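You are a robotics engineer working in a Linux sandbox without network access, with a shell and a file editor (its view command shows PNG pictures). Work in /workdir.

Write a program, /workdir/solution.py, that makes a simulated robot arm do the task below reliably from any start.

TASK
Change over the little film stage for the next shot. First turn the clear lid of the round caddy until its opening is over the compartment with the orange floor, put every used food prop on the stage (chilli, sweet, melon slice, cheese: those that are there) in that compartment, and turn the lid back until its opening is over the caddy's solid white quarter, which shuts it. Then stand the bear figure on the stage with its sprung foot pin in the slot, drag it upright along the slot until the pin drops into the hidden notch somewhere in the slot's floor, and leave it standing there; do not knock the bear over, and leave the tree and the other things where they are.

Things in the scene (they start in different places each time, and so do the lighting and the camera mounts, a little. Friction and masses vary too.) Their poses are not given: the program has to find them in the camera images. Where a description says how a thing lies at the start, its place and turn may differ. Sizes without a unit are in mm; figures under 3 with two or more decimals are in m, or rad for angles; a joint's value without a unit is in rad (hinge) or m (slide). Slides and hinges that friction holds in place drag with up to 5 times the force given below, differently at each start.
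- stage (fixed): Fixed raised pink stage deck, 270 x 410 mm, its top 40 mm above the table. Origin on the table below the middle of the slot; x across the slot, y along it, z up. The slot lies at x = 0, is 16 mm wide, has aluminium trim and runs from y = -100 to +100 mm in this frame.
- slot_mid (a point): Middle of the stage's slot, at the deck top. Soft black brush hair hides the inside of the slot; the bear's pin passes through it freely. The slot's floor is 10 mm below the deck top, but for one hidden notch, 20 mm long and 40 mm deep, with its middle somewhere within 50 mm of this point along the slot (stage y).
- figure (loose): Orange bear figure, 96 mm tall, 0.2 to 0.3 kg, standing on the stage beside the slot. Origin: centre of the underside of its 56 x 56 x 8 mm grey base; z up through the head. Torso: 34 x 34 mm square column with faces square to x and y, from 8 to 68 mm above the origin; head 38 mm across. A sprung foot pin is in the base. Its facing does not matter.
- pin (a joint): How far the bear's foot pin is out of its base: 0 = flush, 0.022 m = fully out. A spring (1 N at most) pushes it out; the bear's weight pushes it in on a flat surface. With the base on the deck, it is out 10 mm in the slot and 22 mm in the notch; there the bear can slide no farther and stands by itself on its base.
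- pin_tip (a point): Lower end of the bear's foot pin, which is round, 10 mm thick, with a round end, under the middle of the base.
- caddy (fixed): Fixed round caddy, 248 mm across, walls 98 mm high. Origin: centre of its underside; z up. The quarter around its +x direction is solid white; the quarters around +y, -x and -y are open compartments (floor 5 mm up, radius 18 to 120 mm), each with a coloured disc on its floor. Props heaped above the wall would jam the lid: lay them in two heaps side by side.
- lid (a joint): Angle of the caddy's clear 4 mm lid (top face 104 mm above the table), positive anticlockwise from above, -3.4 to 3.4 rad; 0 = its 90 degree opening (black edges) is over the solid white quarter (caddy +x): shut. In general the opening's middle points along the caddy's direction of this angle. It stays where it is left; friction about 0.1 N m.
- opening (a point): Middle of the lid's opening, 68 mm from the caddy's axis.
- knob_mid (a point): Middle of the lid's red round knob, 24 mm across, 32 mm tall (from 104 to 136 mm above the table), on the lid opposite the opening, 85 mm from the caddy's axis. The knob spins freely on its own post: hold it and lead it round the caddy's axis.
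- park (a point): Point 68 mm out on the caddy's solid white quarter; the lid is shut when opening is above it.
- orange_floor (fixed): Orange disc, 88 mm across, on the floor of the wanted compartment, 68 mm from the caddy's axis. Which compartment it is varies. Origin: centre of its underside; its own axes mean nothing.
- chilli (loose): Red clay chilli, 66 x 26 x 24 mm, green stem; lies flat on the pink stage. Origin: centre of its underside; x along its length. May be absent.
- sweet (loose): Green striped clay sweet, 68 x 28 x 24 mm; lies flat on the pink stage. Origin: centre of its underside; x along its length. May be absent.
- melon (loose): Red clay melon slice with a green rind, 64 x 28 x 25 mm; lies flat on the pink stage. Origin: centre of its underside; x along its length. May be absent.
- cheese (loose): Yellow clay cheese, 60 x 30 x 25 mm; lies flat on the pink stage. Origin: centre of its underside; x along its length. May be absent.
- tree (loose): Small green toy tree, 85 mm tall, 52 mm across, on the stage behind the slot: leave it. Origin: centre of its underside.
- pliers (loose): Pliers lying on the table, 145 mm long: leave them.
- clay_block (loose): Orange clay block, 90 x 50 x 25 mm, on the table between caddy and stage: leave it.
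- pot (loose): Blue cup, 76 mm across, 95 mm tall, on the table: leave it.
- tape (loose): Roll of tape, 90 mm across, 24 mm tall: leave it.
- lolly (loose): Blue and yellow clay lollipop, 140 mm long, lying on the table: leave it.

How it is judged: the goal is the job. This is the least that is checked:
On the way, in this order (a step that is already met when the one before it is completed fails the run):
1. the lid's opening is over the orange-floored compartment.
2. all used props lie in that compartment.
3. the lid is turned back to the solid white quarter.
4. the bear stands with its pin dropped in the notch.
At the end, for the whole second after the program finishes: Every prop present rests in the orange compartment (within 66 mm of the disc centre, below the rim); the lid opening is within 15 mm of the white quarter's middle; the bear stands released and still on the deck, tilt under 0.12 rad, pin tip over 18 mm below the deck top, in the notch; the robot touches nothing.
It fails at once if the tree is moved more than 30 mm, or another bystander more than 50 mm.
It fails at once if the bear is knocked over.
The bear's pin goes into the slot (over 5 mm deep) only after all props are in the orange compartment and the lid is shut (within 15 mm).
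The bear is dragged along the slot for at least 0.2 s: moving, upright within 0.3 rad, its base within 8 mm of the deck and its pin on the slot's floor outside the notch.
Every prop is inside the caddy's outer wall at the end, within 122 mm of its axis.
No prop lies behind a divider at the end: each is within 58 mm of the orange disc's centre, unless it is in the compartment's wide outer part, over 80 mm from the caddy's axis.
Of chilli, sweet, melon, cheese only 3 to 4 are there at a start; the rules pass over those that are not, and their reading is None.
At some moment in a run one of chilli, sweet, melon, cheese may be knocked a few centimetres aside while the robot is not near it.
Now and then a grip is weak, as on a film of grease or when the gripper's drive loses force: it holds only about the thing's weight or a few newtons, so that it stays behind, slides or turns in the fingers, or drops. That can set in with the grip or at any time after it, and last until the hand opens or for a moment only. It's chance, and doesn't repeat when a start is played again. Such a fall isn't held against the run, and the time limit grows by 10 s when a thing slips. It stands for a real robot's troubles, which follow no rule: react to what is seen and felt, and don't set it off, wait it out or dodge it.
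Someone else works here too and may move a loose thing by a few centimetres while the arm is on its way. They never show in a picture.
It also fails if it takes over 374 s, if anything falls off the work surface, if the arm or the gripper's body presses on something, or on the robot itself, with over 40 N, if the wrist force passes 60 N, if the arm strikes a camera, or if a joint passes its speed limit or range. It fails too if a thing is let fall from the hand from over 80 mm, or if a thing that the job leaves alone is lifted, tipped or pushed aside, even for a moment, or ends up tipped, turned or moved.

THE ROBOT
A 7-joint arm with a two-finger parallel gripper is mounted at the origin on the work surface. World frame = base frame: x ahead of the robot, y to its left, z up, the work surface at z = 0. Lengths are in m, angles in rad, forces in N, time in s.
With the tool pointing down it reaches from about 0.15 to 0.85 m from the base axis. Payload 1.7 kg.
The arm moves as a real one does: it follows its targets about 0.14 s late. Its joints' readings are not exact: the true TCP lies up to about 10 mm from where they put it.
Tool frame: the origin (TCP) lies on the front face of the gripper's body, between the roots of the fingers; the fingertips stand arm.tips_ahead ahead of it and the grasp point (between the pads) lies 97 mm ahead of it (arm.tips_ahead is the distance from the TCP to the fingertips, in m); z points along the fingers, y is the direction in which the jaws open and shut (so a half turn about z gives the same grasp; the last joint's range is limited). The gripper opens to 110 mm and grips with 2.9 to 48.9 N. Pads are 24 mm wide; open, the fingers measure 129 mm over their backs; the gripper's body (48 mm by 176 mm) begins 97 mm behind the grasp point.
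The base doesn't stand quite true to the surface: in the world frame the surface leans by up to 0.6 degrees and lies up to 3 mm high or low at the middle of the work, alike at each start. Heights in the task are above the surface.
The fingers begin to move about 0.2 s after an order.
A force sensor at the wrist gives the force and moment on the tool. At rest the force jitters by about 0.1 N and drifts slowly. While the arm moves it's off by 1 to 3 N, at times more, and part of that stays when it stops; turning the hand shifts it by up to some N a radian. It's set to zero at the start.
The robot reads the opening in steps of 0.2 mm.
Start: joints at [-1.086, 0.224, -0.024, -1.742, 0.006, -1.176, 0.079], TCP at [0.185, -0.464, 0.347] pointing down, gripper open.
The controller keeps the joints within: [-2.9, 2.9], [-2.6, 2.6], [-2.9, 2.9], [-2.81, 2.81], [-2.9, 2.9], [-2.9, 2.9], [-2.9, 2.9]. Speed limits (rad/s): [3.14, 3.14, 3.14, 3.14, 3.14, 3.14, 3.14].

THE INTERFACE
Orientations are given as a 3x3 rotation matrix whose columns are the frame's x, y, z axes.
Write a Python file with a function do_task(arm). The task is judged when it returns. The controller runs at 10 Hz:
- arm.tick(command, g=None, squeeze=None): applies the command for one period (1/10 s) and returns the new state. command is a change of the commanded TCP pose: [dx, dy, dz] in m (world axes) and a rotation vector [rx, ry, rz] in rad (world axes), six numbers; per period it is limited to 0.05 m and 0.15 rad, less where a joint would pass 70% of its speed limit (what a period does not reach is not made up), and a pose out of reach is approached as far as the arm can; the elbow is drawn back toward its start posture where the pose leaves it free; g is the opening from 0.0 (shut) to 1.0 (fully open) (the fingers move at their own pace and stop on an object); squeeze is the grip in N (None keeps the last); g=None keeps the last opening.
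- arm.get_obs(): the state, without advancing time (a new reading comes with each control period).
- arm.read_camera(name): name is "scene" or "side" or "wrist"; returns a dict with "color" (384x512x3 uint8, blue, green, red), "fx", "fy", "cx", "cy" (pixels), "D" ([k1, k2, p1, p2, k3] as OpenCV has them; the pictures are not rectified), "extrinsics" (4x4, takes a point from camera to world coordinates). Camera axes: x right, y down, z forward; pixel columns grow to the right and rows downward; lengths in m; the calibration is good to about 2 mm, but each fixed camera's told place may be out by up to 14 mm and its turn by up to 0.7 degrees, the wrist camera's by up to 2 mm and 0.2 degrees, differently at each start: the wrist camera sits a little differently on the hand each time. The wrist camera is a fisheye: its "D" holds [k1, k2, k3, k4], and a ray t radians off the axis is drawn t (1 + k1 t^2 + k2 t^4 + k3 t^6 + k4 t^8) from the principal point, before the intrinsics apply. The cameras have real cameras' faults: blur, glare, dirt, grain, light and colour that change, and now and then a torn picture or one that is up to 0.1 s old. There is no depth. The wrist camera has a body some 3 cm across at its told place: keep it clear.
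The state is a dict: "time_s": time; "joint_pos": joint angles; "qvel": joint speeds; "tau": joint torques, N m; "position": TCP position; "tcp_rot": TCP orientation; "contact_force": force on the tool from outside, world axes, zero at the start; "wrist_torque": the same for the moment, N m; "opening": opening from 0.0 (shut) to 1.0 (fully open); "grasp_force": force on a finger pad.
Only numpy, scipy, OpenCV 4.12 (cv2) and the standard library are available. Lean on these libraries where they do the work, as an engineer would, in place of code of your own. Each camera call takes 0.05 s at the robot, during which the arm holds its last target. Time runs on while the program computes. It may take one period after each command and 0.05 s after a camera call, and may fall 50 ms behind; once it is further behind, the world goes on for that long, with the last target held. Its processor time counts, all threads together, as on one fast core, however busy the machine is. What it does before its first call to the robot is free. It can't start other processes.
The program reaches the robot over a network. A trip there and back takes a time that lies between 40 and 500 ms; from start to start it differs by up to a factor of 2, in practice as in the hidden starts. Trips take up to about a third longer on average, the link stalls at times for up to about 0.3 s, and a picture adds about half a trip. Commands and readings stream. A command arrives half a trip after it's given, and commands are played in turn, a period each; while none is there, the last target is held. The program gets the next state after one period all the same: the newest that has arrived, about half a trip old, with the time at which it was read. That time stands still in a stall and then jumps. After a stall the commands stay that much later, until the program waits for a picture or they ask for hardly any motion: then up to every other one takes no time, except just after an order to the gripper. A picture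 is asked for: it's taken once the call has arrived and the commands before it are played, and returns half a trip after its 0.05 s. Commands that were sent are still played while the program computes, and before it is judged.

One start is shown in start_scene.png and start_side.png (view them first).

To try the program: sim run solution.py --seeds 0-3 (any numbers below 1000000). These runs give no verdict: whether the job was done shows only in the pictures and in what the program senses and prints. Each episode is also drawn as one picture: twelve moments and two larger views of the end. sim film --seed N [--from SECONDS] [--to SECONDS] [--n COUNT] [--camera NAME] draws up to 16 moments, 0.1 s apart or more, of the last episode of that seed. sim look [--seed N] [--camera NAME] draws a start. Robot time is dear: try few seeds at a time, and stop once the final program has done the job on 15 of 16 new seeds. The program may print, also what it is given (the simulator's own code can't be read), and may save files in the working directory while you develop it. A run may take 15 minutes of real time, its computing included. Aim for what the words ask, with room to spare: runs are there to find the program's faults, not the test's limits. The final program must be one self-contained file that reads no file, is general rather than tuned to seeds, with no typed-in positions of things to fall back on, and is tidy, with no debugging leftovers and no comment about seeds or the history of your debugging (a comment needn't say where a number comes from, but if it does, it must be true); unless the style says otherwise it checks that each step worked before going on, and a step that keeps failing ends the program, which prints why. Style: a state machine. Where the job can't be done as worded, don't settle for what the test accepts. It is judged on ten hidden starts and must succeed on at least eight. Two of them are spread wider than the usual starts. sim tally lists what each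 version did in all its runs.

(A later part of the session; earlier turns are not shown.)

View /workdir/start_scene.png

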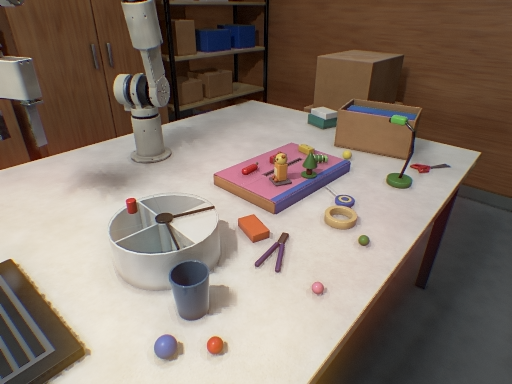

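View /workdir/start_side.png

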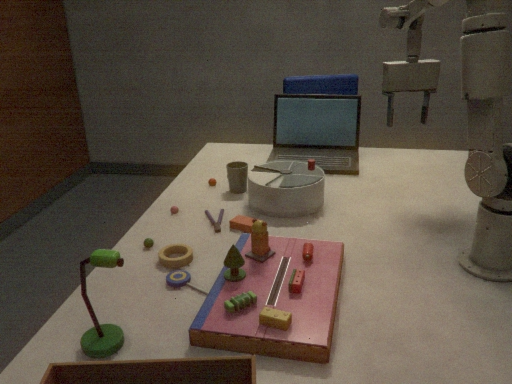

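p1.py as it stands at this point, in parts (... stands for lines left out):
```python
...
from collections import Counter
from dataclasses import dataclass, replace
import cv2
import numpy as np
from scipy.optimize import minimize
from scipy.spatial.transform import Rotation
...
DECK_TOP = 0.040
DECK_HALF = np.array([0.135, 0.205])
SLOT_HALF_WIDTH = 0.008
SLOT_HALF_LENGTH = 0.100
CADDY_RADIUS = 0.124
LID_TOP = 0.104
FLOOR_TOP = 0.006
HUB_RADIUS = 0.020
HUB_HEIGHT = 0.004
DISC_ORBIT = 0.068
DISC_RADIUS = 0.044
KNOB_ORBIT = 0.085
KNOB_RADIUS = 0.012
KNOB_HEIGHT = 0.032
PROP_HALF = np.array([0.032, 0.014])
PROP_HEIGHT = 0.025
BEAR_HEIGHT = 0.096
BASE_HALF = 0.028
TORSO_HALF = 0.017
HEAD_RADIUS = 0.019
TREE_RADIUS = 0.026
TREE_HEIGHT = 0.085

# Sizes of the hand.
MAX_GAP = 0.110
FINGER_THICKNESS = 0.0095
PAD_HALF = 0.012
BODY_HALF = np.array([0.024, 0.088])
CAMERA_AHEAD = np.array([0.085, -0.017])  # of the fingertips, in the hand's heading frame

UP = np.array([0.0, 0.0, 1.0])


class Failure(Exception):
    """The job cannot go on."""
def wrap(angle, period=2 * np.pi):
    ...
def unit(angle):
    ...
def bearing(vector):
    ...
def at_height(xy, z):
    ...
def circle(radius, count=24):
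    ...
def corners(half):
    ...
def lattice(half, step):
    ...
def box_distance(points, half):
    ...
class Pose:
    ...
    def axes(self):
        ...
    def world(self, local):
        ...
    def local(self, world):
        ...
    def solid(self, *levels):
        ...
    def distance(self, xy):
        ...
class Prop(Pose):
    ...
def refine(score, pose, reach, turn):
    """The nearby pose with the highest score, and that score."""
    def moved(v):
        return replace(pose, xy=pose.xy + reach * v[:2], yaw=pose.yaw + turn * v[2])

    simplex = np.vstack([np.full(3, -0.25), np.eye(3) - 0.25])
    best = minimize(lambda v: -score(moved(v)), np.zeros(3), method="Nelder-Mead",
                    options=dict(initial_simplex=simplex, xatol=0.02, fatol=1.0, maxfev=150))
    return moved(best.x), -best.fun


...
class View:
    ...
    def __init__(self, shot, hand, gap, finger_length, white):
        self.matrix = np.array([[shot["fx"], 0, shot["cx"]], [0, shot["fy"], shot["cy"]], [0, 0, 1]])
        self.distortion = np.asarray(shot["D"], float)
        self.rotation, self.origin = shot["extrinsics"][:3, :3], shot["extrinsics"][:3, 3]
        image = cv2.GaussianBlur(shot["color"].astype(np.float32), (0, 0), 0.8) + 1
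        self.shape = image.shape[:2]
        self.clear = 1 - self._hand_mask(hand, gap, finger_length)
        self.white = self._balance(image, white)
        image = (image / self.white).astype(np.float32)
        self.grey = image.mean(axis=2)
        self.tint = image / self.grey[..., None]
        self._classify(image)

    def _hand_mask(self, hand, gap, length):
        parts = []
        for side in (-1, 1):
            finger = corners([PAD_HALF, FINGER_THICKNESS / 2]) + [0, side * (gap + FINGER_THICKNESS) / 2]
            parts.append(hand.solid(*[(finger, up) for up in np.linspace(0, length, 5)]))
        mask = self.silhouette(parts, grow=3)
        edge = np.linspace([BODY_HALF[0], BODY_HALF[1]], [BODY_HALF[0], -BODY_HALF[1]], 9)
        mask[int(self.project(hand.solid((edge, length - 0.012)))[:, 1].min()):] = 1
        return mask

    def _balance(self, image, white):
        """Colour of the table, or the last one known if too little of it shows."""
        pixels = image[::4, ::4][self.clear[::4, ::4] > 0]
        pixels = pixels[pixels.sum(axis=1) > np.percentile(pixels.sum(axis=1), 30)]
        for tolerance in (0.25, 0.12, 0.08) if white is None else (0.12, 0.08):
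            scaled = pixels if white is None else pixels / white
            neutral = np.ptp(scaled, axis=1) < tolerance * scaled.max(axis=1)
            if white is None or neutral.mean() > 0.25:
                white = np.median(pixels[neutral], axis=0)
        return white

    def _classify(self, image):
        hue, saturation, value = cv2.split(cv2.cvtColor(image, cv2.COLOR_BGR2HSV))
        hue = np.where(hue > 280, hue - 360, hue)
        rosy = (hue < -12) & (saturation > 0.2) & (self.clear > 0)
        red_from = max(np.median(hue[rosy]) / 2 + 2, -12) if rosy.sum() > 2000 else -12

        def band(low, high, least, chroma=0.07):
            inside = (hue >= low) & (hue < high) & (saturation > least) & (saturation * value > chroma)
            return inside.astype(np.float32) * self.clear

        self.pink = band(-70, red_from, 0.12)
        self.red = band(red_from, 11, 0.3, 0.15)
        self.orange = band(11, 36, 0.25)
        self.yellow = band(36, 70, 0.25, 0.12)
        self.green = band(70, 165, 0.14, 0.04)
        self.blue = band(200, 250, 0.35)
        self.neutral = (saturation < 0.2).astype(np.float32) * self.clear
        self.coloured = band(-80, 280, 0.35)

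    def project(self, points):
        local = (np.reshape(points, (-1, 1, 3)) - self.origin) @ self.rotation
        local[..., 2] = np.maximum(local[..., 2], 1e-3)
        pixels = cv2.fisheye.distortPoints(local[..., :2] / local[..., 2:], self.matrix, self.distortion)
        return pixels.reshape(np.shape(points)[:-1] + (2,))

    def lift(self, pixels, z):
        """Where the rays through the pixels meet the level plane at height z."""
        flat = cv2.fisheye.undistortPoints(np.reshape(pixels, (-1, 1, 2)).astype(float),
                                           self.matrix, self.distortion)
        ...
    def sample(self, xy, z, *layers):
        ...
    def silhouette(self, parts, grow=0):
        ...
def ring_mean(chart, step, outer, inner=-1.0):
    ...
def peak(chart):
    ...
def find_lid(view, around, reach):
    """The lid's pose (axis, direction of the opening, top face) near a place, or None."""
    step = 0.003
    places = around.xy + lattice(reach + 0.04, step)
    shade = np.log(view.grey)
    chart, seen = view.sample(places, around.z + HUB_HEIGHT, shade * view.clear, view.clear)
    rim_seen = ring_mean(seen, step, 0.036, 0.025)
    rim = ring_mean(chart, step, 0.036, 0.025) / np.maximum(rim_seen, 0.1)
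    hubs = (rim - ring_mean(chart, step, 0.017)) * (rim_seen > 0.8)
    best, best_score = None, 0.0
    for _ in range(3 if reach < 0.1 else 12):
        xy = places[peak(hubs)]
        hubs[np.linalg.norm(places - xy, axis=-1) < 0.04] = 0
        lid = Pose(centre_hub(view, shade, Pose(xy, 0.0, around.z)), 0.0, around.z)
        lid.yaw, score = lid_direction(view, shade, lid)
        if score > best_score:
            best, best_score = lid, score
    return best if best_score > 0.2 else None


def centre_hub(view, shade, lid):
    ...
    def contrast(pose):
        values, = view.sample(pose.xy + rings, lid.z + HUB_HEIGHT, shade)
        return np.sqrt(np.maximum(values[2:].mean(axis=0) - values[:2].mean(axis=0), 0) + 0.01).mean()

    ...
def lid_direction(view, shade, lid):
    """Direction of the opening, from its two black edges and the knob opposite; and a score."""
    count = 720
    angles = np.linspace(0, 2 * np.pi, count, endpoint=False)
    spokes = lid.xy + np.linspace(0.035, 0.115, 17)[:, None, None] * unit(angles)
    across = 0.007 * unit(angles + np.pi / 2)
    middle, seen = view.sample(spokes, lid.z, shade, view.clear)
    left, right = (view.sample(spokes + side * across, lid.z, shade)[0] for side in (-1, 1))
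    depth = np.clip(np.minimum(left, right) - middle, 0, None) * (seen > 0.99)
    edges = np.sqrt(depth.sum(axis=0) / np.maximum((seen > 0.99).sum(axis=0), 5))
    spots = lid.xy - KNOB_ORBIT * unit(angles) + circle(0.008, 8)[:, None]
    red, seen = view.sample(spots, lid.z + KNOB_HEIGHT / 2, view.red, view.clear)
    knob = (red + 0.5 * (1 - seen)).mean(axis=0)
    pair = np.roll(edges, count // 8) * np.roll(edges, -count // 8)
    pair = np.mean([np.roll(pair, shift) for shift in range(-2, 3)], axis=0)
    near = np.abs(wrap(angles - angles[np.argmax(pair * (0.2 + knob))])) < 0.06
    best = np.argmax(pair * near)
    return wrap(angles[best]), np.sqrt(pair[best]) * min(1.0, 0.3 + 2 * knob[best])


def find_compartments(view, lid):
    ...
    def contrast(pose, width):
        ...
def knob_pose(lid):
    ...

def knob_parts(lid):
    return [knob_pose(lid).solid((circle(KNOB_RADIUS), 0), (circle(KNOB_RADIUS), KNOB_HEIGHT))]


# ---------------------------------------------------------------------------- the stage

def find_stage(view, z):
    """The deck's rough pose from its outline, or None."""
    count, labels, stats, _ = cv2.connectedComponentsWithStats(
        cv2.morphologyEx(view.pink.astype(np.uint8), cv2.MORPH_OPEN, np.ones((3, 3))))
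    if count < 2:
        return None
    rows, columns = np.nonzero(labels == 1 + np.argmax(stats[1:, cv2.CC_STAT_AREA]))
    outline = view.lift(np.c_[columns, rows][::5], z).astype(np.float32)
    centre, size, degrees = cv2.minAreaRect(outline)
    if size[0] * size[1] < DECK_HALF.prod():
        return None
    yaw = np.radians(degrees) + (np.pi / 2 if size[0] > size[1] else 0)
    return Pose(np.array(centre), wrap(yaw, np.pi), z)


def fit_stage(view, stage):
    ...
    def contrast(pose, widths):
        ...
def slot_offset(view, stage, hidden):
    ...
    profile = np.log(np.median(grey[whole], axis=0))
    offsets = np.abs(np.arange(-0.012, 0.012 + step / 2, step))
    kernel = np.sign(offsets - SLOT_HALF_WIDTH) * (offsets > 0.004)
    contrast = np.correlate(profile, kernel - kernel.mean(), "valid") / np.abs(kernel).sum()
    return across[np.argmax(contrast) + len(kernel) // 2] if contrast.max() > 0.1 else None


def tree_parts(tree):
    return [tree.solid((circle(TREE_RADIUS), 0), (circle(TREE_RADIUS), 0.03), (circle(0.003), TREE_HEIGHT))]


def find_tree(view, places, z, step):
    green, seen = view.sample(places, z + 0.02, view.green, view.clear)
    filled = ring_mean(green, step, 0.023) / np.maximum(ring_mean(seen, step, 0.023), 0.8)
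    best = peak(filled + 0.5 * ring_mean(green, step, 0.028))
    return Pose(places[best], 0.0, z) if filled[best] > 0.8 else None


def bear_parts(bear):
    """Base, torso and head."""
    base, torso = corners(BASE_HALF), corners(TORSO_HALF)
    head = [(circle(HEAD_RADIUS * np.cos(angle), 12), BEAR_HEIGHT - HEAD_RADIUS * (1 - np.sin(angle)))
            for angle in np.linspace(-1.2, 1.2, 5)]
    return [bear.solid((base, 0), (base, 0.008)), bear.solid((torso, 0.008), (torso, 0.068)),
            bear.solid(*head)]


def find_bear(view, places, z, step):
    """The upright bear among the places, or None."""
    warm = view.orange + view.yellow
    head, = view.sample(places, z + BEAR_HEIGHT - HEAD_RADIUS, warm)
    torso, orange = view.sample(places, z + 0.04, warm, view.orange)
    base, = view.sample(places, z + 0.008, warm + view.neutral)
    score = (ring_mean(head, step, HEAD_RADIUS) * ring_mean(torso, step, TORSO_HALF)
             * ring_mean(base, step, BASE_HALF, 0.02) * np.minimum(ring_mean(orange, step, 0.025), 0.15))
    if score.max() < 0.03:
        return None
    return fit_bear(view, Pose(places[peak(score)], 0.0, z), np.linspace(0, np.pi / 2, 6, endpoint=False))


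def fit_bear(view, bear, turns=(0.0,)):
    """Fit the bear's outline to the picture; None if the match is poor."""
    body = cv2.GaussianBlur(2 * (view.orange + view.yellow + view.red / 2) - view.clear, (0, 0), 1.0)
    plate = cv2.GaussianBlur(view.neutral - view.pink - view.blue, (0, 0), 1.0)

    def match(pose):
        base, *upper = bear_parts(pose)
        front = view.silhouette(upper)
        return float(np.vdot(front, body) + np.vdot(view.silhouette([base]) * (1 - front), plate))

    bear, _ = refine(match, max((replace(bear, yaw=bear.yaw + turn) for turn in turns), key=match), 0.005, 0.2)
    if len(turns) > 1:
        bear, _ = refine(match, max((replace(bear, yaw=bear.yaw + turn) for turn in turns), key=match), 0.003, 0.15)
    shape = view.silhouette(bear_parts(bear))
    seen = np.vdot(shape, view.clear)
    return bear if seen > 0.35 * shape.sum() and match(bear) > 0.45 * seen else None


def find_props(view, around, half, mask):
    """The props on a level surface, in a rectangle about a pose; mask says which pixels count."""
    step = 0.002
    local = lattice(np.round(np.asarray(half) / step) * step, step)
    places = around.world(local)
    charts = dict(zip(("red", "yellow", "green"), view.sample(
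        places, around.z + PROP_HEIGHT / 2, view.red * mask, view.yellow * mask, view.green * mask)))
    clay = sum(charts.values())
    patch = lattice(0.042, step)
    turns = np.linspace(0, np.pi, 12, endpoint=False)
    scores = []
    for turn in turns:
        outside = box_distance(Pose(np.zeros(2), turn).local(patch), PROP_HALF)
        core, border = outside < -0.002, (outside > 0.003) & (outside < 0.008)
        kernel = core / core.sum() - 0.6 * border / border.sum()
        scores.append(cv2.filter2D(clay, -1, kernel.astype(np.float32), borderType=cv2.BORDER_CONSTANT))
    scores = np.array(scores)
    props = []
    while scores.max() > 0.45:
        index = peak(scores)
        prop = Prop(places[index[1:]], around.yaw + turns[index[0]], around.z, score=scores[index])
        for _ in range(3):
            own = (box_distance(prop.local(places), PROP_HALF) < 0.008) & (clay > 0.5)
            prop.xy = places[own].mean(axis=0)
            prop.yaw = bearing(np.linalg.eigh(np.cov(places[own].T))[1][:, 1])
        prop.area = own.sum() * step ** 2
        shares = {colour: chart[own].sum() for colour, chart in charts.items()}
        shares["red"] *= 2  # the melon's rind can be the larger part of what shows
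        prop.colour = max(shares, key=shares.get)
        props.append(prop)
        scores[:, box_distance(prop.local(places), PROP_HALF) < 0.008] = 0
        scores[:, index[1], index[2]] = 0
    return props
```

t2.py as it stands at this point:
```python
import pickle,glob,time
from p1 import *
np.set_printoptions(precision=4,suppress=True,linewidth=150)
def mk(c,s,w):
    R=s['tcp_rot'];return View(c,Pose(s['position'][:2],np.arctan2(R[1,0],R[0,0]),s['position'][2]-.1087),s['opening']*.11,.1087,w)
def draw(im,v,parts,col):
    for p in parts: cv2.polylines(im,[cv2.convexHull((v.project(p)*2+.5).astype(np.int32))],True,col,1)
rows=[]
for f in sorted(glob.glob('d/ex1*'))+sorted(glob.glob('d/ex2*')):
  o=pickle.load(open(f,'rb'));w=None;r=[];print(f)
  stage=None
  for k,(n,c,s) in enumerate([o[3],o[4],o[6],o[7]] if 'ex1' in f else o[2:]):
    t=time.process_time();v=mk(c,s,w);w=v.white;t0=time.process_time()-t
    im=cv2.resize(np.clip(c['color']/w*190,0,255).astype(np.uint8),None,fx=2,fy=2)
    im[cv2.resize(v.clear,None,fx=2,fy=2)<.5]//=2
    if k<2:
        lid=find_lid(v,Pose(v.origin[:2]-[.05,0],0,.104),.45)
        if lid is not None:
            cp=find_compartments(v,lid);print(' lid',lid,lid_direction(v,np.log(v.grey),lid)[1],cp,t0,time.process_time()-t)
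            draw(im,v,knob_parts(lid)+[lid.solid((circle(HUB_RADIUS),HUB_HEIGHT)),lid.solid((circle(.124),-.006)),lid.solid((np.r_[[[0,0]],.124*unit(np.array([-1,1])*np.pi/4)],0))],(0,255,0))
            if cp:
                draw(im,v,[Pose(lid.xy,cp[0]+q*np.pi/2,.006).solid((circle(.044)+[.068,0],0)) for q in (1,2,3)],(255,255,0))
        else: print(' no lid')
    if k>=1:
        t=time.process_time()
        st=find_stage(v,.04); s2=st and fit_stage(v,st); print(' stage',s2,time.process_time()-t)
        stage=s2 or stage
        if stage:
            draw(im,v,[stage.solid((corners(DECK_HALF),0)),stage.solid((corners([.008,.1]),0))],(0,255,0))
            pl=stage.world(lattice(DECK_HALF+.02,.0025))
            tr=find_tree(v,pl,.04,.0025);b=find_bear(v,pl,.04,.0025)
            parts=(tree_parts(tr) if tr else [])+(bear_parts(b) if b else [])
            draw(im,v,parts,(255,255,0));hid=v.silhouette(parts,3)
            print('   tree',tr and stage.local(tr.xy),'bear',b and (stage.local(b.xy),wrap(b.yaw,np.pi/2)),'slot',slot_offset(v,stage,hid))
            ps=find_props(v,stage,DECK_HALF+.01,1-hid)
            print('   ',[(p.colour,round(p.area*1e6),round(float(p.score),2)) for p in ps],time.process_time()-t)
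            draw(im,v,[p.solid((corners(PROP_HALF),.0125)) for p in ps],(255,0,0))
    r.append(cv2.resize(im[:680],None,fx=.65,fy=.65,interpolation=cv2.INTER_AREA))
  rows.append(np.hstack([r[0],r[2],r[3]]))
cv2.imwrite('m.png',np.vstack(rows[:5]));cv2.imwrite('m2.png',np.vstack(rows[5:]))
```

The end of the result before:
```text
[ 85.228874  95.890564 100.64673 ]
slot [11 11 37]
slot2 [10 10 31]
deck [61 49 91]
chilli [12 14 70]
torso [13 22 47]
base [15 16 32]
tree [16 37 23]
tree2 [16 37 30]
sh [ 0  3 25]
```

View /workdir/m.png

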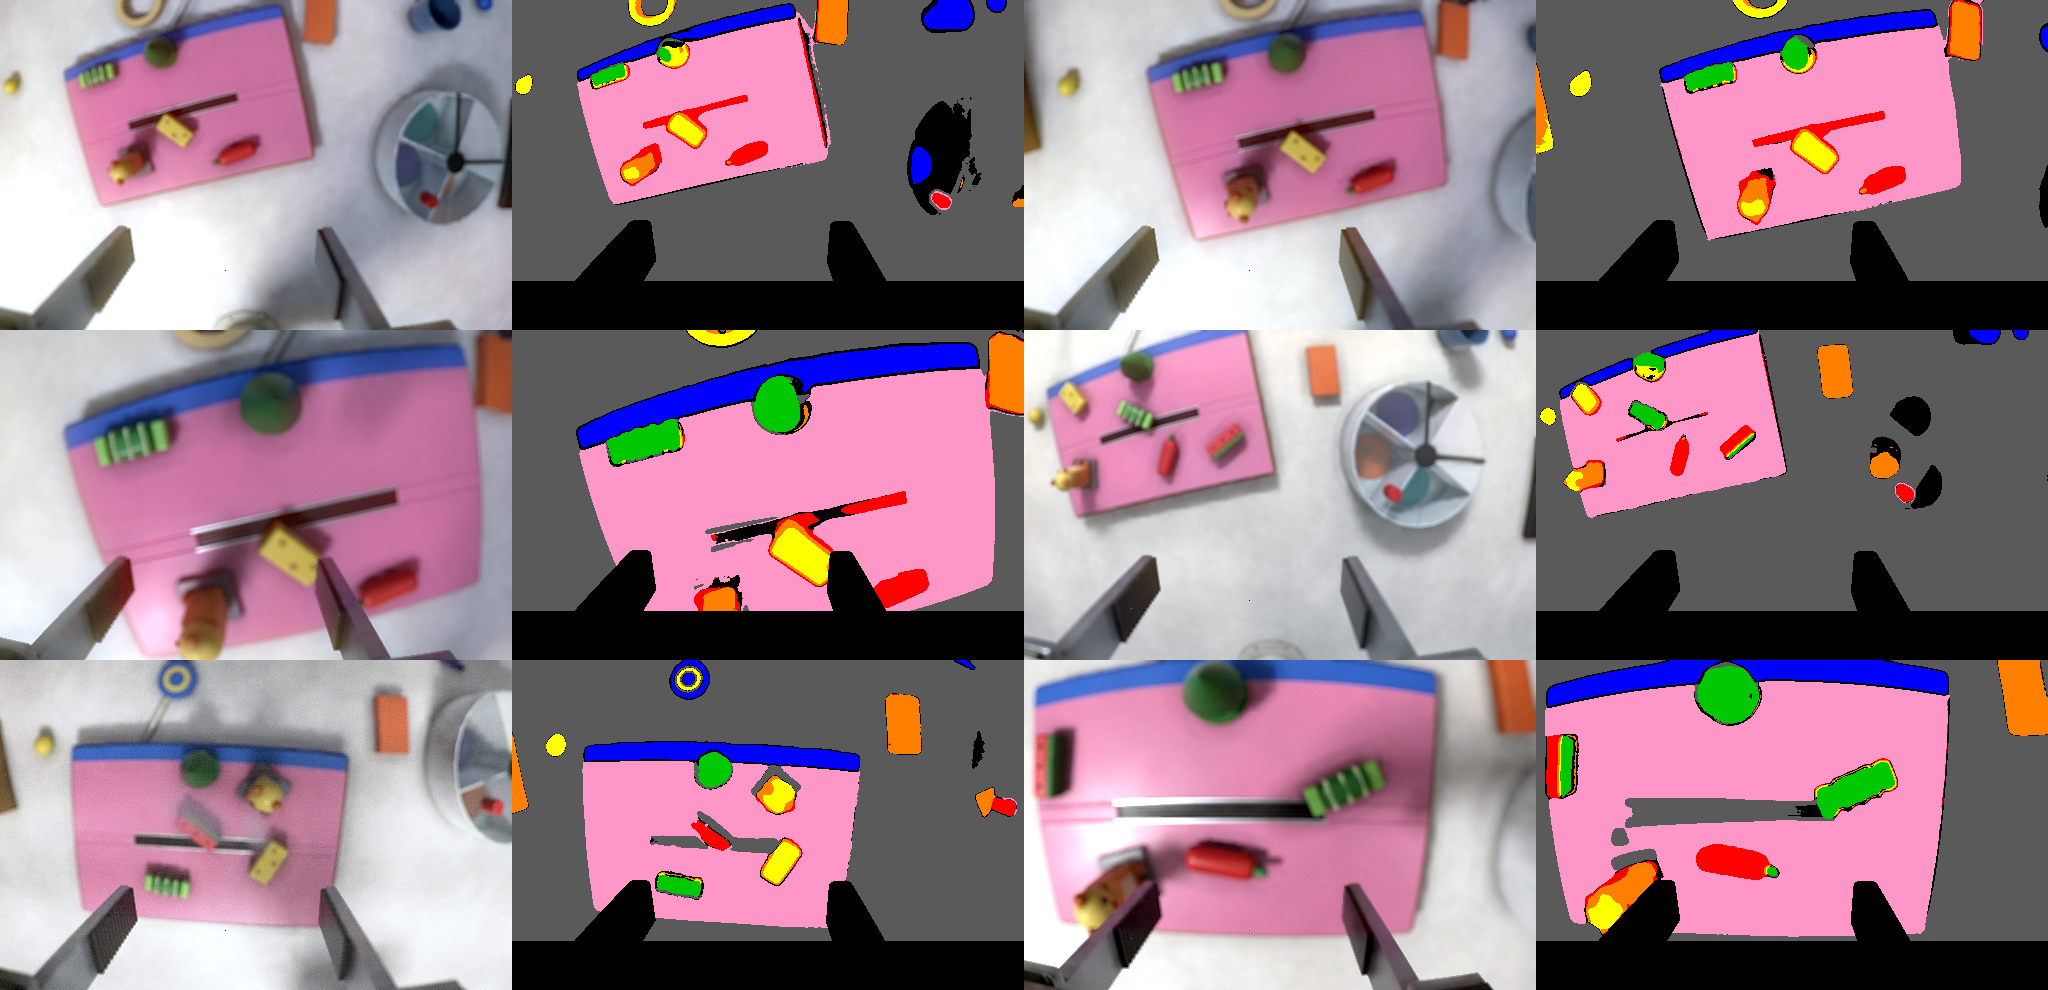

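```bash
cd /workdir; python3 - <<'E'
s=open('p1.py').read()
def rep(a,b,new):
    global s
    i=s.index(a); j=s.index(b,i); s=s[:i]+new+s[j:]
rep("    def _hand_mask","    def _balance",'''    def _hand_mask(self, hand, gap, length):
        parts = []
        for side in (-1, 1):
            finger = corners([PAD_HALF, FINGER_THICKNESS / 2]) + [0, side * (gap + FINGER_THICKNESS) / 2]
            carriage = corners(CARRIAGE_HALF) + [0, side * (gap / 2 + CARRIAGE_HALF[1])]
            parts.append(hand.solid(*[(finger, up) for up in np.linspace(0, length, 5)]))
            parts.append(hand.solid((carriage, length - CARRIAGE_DEPTH), (carriage, length)))
        mask = self.silhouette(parts, grow=3)
        edge = np.linspace([BODY_HALF[0], BODY_HALF[1]], [BODY_HALF[0], -BODY_HALF[1]], 15)
        columns, rows = self.project(hand.solid((edge, length))).T
        body_from = np.interp(np.arange(self.shape[1]), columns, rows) - 8
        mask[np.arange(self.shape[0])[:, None] > body_from] = 1
        return mask

''')
rep("        def band(","    def project",'''        def band(low, high, least, chroma=0.07):
            inside = (hue >= low) & (hue < high) & (saturation > least) & (saturation * value > chroma)
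            return inside.astype(np.float32) * self.clear

        # In dim light the camera smears the deck's colour into dark things, so those are set apart.
        around = cv2.blur(value * self.clear, (71, 71)) / np.maximum(cv2.blur(self.clear, (71, 71)), 1e-3)
        lit = value > 0.6 * around
        self.pink = band(-70, red_from, 0.12)
        self.red = band(red_from, 11, 0.3, 0.15) * lit
        self.orange = band(11, 36, 0.25)
        self.yellow = band(36, 70, 0.25, 0.12) * lit
        self.green = band(70, 165, 0.14, 0.04)
        self.foliage = self.green + band(30, 70, 0.14, 0.04) * ~lit
        self.warm = band(5, 70, 0.25)
        self.blue = band(200, 250, 0.35)
        self.coloured = band(-80, 280, 0.35)

''')
s=s.replace("CAMERA_AHEAD =","CARRIAGE_HALF = np.array([0.014, 0.016])  # the block at each finger's root\nCARRIAGE_DEPTH = 0.011\nCAMERA_AHEAD =")
s=s.replace("        self.grey = image.mean(axis=2)\n        self.tint = image / self.grey[..., None]\n","        self.shade = np.log(image.mean(axis=2))\n        self.tint = image / image.mean(axis=2, keepdims=True)\n")
s=s.replace("    shade = np.log(view.grey)\n","").replace("view, shade, ","view, ").replace(" shade * view.clear"," view.shade * view.clear").replace("HUB_HEIGHT, shade)","HUB_HEIGHT, view.shade)").replace("lid.z, shade","lid.z, view.shade")
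s=s.replace("    knob = (red + 0.5 * (1 - seen)).mean(axis=0)\n","    knob = (red + 0.1 * (1 - seen)).mean(axis=0)\n")
rep("def find_stage","def tree_parts",'''def find_deck(view, z):
    """The deck's rough pose from its outline, or None."""
    deck = cv2.morphologyEx((view.pink + view.blue).astype(np.uint8), cv2.MORPH_OPEN, np.ones((5, 5)))
    _, labels = cv2.connectedComponents(deck)
    pinkness = np.bincount(labels.ravel(), view.pink.ravel() * deck.ravel())
    if pinkness.max() < 3000:
        return None
    rows, columns = np.nonzero(labels == np.argmax(pinkness))
    centre, size, degrees = cv2.minAreaRect(view.lift(np.c_[columns, rows][::5], z).astype(np.float32))
    yaw = np.radians(degrees) + (np.pi / 2 if size[0] > size[1] else 0)
    return Pose(np.array(centre), wrap(yaw, np.pi), z)


def fit_slot(view, stage, mask, reach):
    """The stage's pose from the edges of its dark slot, within reach of a guess, or None."""
    side = np.c_[np.full(24, SLOT_HALF_WIDTH), np.linspace(-0.095, 0.095, 24)]
    end = np.c_[np.linspace(-0.004, 0.004, 3), np.full(3, SLOT_HALF_LENGTH)]
    edge = np.vstack([side, -side, end, -end])
    outward = np.repeat([[1, 0], [-1, 0], [0, 1], [0, -1]], [24, 24, 3, 3], axis=0)

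    def contrast(pose, widths):
        steps = np.array(widths)[:, None, None] * outward
        shade, seen = view.sample(pose.world(np.vstack([edge - steps, edge + steps])), pose.z, view.shade, mask)
        count = len(widths)
        rise = np.clip(shade[count:] - shade[:count], -0.7, 0.7) * seen[count:] * seen[:count]
        return rise.mean() - 0.3 * pose.distance(stage.xy)

    guesses = [Pose(stage.world([x, 0]), stage.yaw + turn, stage.z)
               for x in np.arange(-reach, reach + 1e-4, 0.003) for turn in np.linspace(-3, 3, 7) * reach]
    best = max(guesses, key=lambda pose: contrast(pose, (0.005,)))
    best = max((replace(best, xy=best.world([0, y])) for y in np.arange(-reach, reach + 1e-4, 0.003)),
               key=lambda pose: contrast(pose, (0.005,)))
    best, score = refine(lambda pose: contrast(pose, (0.0015, 0.003, 0.005)), best, 0.002, 0.01)
    return best if score > 0.1 else None


''')
rep("def find_tree","def bear_parts",'''def find_tree(view, places, z, step):
    """The tree among the places, or None."""
    foliage, green, deck = view.sample(places, z + 0.02, view.foliage, view.green, view.pink + view.blue)
    score = (ring_mean(foliage, step, 0.025) - ring_mean(deck, step, 0.025)) * (ring_mean(green, step, 0.025) > 0.1)
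    return Pose(places[peak(score)], 0.0, z) if score.max() > 0.62 else None


''')
rep("def find_bear","def find_props",'''def find_bear(view, places, z, step):
    """The upright bear among the places, or None."""
    head, = view.sample(places, z + BEAR_HEIGHT - HEAD_RADIUS, view.warm)
    torso, orange = view.sample(places, z + 0.04, view.warm, view.orange)
    score = (ring_mean(head, step, HEAD_RADIUS) * ring_mean(torso, step, TORSO_HALF + 0.003)
             * np.minimum(ring_mean(cv2.erode(orange, np.ones((2, 2))), step, 0.025), 0.15))
    if score.max() < 0.03:
        return None
    return fit_bear(view, Pose(places[peak(score)], 0.0, z), np.linspace(0, np.pi / 2, 12, endpoint=False))


def fit_bear(view, bear, turns=(0.0,)):
    """Fit the bear's body and the edges of its base to the picture; None if the match is poor."""
    body = cv2.GaussianBlur(2 * np.maximum(view.warm, view.red / 2) - view.clear, (0, 0), 1.0)
    colour = np.dstack([view.tint, 0.5 * view.shade])
    outline = corners(BASE_HALF)
    edge = np.array([np.linspace(a, b, 12)[1:-1] for a, b in zip(outline, np.roll(outline, -1, axis=0))])
    outward = 0.002 * unit(np.pi / 2 * np.arange(1, 5))[:, None]
    uncovered = view.clear * (1 - cv2.dilate(view.warm, np.ones((3, 3))))

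    def filled(pose):
        front = view.silhouette(bear_parts(pose)[1:])
        return float(np.vdot(front, body) / max(np.vdot(front, view.clear), 0.5 * front.sum(), 1))

    def edged(pose):
        inner, seen = view.sample(pose.world(edge - outward), pose.z + 0.006, colour, uncovered)
        outer, = view.sample(pose.world(edge + outward), pose.z + 0.006, colour)
        return float((np.minimum(np.linalg.norm(inner - outer, axis=-1), 0.4) * seen).mean())

    def match(pose):
        return filled(pose) + 4 * edged(pose)

    bear, _ = refine(filled, bear, 0.004, 0.0)
    starts = sorted((replace(bear, yaw=bear.yaw + turn) for turn in turns), key=match)[-2:]
    bear, _ = max((refine(match, start, 0.003, 0.1) for start in starts), key=lambda fit: fit[1])
    return bear if filled(bear) > 0.5 else None


''')
s=s.replace("xatol=0.02, fatol=1.0, maxfev=150","xatol=0.04, fatol=1.0, maxfev=100")
open('p1.py','w').write(s)
t=open('t2.py').read()
t=t.replace("lid_direction(v,np.log(v.grey),lid)","lid_direction(v,lid)").replace("st=find_stage(v,.04); s2=st and fit_stage(v,st); print(' stage',s2","st=stage or find_deck(v,.04); s2=st and fit_slot(v,st,v.clear,.03); print(' stage',st and st.xy,st and round(st.yaw,3),s2 and s2.xy,s2 and round(s2.yaw,3)").replace(",'slot',slot_offset(v,stage,hid)","")
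t=t.replace("print(' lid',lid,lid_direction(v,lid)[1],cp,t0,time.process_time()-t)","print(' lid',lid.xy,lid_direction(v,lid)[1])")
t=t.replace("np.hstack([r[0],r[2],r[3]])","np.hstack([r[1],r[2],r[3]])")
open('t2.py','w').write(t)
E
python3 t2.py
```

View /workdir/m.png

```text
d/ex1_1799216581207.pkl
 lid [ 0.4103 -0.2461] 0.4868917354116552
 lid [ 0.4095 -0.2464] 0.5584066446345521
 stage None None None None 0.002655741999999961
 stage [0.5068 0.2185] -0.069 [0.5423 0.2185] -0.104 0.06113391400000001
   tree None bear (array([ 0.0563, -0.1313]), np.float64(-0.6360517365551981))
    [('yellow', 2292, 0.94), ('green', 2012, 0.91), ('red', 2080, 0.85)] 0.44347044700000016
 stage [0.5423 0.2185] -0.104 [0.5441 0.2289] -0.105 0.05742940299999999
   tree None bear None
    [('yellow', 2224, 0.96), ('green', 2044, 0.92), ('red', 1944, 0.89)] 0.18147029299999984
d/ex2_1799216773042.pkl
 lid [ 0.5374 -0.177 ] 0.7827242883533074
 lid [ 0.5388 -0.1755] 0.5480580598565191
 stage [0.5379 0.2515] -0.083 [0.5456 0.2473] -0.082 0.0491721630000006
   tree [0.1075 0.0025] bear (array([-0.0653, -0.128 ]), np.float64(-0.7601605276161134))
    [('green', 2024, 0.96), ('yellow', 2380, 0.83), ('red', 1660, 0.82)] 0.3486794800000004
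 stage [0.5456 0.2473] -0.082 [0.545  0.2464] -0.084 0.043052927999999824
   tree [0.1075 0.0025] bear (array([-0.0641, -0.1272]), np.float64(0.7824487091446177))
    [('green', 1976, 0.96), ('red', 1752, 0.89), ('yellow', 2444, 0.87)] 0.356896474
 stage [0.545  0.2464] -0.084 [0.5435 0.2467] -0.085 0.05115947600000048
   tree [0.11  0.005] bear (array([-0.0647, -0.1292]), np.float64(0.7629718404975181))
    [('red', 1852, 0.93), ('green', 1540, 0.88), ('yellow', 2544, 0.85)] 0.3760450740000003
d/ex2_1799216773242.pkl
 lid [ 0.4098 -0.3128] 0.6324322809794843
 lid [ 0.4109 -0.3104] 0.5394652341130562
 stage [0.5361 0.0592] -0.207 [0.5435 0.0583] -0.205 0.05094241499999974
   tree [0.1075 0.0025] bear (array([-0.0568, -0.1064]), np.float64(0.770325718212995))
    [('red', 1640, 0.97), ('green', 1768, 0.94), ('red', 1464, 0.85), ('yellow', 2228, 0.84)] 0.37637541399999996
 stage [0.5435 0.0583] -0.205 [0.5426 0.0576] -0.209 0.04363032000000011
   tree [0.1075 0.0025] bear (array([-0.0568, -0.1079]), np.float64(-0.7248949533127282))
    [('red', 1616, 0.96), ('green', 1812, 0.95), ('red', 1740, 0.91), ('yellow', 2356, 0.85)] 0.40467663
 stage [0.5426 0.0576] -0.209 [0.5412 0.0559] -0.209 0.04495875999999921
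   tree [0.1075 0.005 ] bear (array([-0.0573, -0.1077]), np.float64(-0.6888751827204886))
    [('red', 1760, 0.97), ('green', 1936, 0.92), ('red', 1988, 0.89), ('yellow', 1876, 0.85)] 0.416909832
d/ex2_1799216773979.pkl
 lid [ 0.4471 -0.3746] 0.9163598716525625
 lid [ 0.4493 -0.3703] 0.6101627501516343
 stage [0.5113 0.1117] 0.223 [0.5196 0.113 ] 0.228 0.05203702599999893
   tree [0.1075 0.005 ] bear (array([-0.0652,  0.1055]), np.float64(0.42406005711548045))
    [('red', 1772, 0.95), ('green', 1952, 0.95), ('yellow', 2036, 0.87)] 0.3874216139999991
 stage [0.5196 0.113 ] 0.228 [0.5181 0.112 ] 0.226 0.04414723000000009
   tree [0.1075 0.0075] bear (array([-0.0631,  0.1071]), np.float64(0.0899112237505777))
    [('green', 1872, 0.97), ('red', 1720, 0.94), ('yellow', 2004, 0.92)] 0.3626007520000005
 stage [0.5181 0.112 ] 0.226 [0.5159 0.1113] 0.225 0.05050810500000047
   tree [0.11  0.005] bear (array([-0.0891,  0.1169]), np.float64(-0.2744298497760793))
    [('red', 1708, 0.95), ('green', 1948, 0.94), ('yellow', 1956, 0.88)] 0.3700449480000003
d/ex2_1799216774598.pkl
 lid [ 0.568  -0.2964] 0.6589450929723595
 lid [ 0.5674 -0.2939] 0.4977909307998142
 stage [0.536  0.2272] 0.041 [0.545  0.2257] 0.041 0.04770413199999979
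   tree [ 0.1075 -0.01  ] bear (array([-0.0315,  0.0307]), np.float64(0.10471576980786435))
    [('red', 1588, 0.96), ('green', 1812, 0.96), ('yellow', 2092, 0.91), ('red', 1608, 0.9)] 0.34807211800000104
 stage [0.545  0.2257] 0.041 [0.544  0.2239] 0.045 0.04450955999999984
   tree [ 0.1075 -0.01  ] bear (array([-0.0317,  0.0288]), np.float64(0.5759762923069789))
    [('red', 1704, 0.97), ('green', 1848, 0.96), ('yellow', 2128, 0.91), ('red', 1800, 0.9)] 0.3273372719999994
 stage [0.544  0.2239] 0.045 [0.5421 0.2232] 0.047 0.04868171200000049
   tree [ 0.1125 -0.0075] bear (array([-0.031 ,  0.0296]), np.float64(0.6048715398873368))
    [('red', 1804, 0.98), ('green', 2000, 0.95), ('yellow', 2340, 0.94), ('red', 2316, 0.9)] 0.39764903300000043
d/ex2_1799216800979.pkl
 lid [ 0.5174 -0.245 ] 0.821631250043618
 lid [ 0.5176 -0.2434] 0.7717459499206629
 stage [0.5505 0.2163] -0.012 [0.5568 0.2138] -0.014 0.046538583000000244
   tree [ 0.1025 -0.0075] bear (array([-0.0675,  0.0922]), np.float64(0.20610825058091664))
    [('red', 1492, 0.93), ('green', 1912, 0.92), ('red', 1712, 0.62)] 0.31592746199999944
 stage [0.5568 0.2138] -0.014 [0.5544 0.2138] -0.024 0.046450462000001025
   tree [ 0.105  -0.0025] bear (array([-0.0684,  0.0928]), np.float64(0.3213614992772742))
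    [('red', 1664, 0.94), ('green', 1896, 0.92), ('red', 1928, 0.77)] 0.3280576720000017
 stage [0.5544 0.2138] -0.024 [0.5539 0.2214] -0.008 0.04810913200000044
   tree [ 0.1075 -0.0125] bear (array([-0.0752,  0.0834]), np.float64(0.29446535400241913))
    [('red', 1668, 0.95), ('green', 1984, 0.9), ('red', 2264, 0.77)] 0.3233219370000011
d/ex2_1799216804070.pkl
 lid [ 0.5053 -0.2555] 0.5868575803553735
 lid [ 0.5058 -0.254 ] 0.5833166758265705
 stage [0.5441 0.2243] 0.193 [0.5529 0.2232] 0.194 0.04775333399999937
   tree [ 0.1075 -0.015 ] bear (array([-0.0513,  0.1515]), np.float64(0.0617106535857157))
    [('red', 1604, 0.98), ('green', 1840, 0.96), ('yellow', 2224, 0.88), ('red', 1432, 0.84)] 0.3582698699999991
 stage [0.5529 0.2232] 0.194 [0.5523 0.222 ] 0.195 0.044443989999999545
   tree [ 0.11   -0.0125] bear (array([-0.051 ,  0.1531]), np.float64(-0.09025612794131099))
    [('red', 1600, 0.97), ('green', 1972, 0.94), ('red', 1752, 0.89), ('yellow', 2160, 0.87)] 0.32871641200000035
 stage [0.5523 0.222 ] 0.195 [0.5506 0.2219] 0.197 0.044854929999999626
   tree [ 0.11  -0.015] bear (array([-0.0531,  0.1582]), np.float64(0.5434752247886694))
    [('red', 1656, 0.97), ('green', 2192, 0.93), ('red', 2136, 0.88), ('yellow', 2440, 0.85)] 0.3281654809999992
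d/ex2_1799216804746.pkl
 lid [ 0.4528 -0.3358] 0.4103437013906568
 lid [ 0.453  -0.3322] 0.3833695385934654
 stage [0.5616 0.176 ] 0.145 [0.5683 0.1759] 0.138 0.048498603000002305
   tree [ 0.1025 -0.005 ] bear (array([-0.0802,  0.0111]), np.float64(-0.5188584045337965))
    [('green', 1780, 0.99), ('red', 1908, 0.97), ('yellow', 2412, 0.88)] 0.31030025600000144
 stage [0.5683 0.1759] 0.138 [0.5681 0.1744] 0.138 0.047624322000000774
   tree [ 0.1025 -0.005 ] bear (array([-0.0807,  0.0126]), np.float64(-0.5658095073415141))
    [('green', 1732, 0.98), ('red', 1756, 0.95), ('yellow', 2344, 0.88)] 0.31426289000000196
 stage [0.5681 0.1744] 0.138 [0.5654 0.1732] 0.14 0.04624573099999907
   tree [ 0.105 -0.005] bear (array([-0.0791,  0.0132]), np.float64(-0.5426417890533648))
    [('green', 1536, 0.92), ('yellow', 2412, 0.89), ('red', 1428, 0.84)] 0.33487118899999757
d/ex2_1799216806858.pkl
 no lid
 lid [ 0.5774 -0.252 ] 0.617121082825507
 stage [0.4313 0.2397] -0.062 [0.439 0.244] -0.065 0.04551640999999762
   tree [ 0.11 -0.01] bear (array([ 0.0857, -0.0956]), np.float64(-0.6804514998333788))
    [('green', 1768, 0.91), ('yellow', 1964, 0.9), ('red', 1852, 0.84)] 0.3231528069999996
 stage [0.439 0.244] -0.065 [0.437 0.237] -0.059 0.055056458999999336
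   tree [ 0.11  -0.005] bear (array([ 0.0849, -0.0918]), np.float64(-0.6912623609283126))
    [('yellow', 1968, 0.96), ('green', 1768, 0.95), ('red', 1092, 0.74)] 0.35605740600000146
 stage [0.437 0.237] -0.059 [0.4349 0.2355] -0.073 0.046488741000001
   tree [0.105 0.005] bear (array([ 0.0825, -0.0917]), np.float64(0.6677637513010013))
    [('yellow', 2040, 0.97), ('red', 2064, 0.87), ('green', 1412, 0.86)] 0.3465030680000005
```

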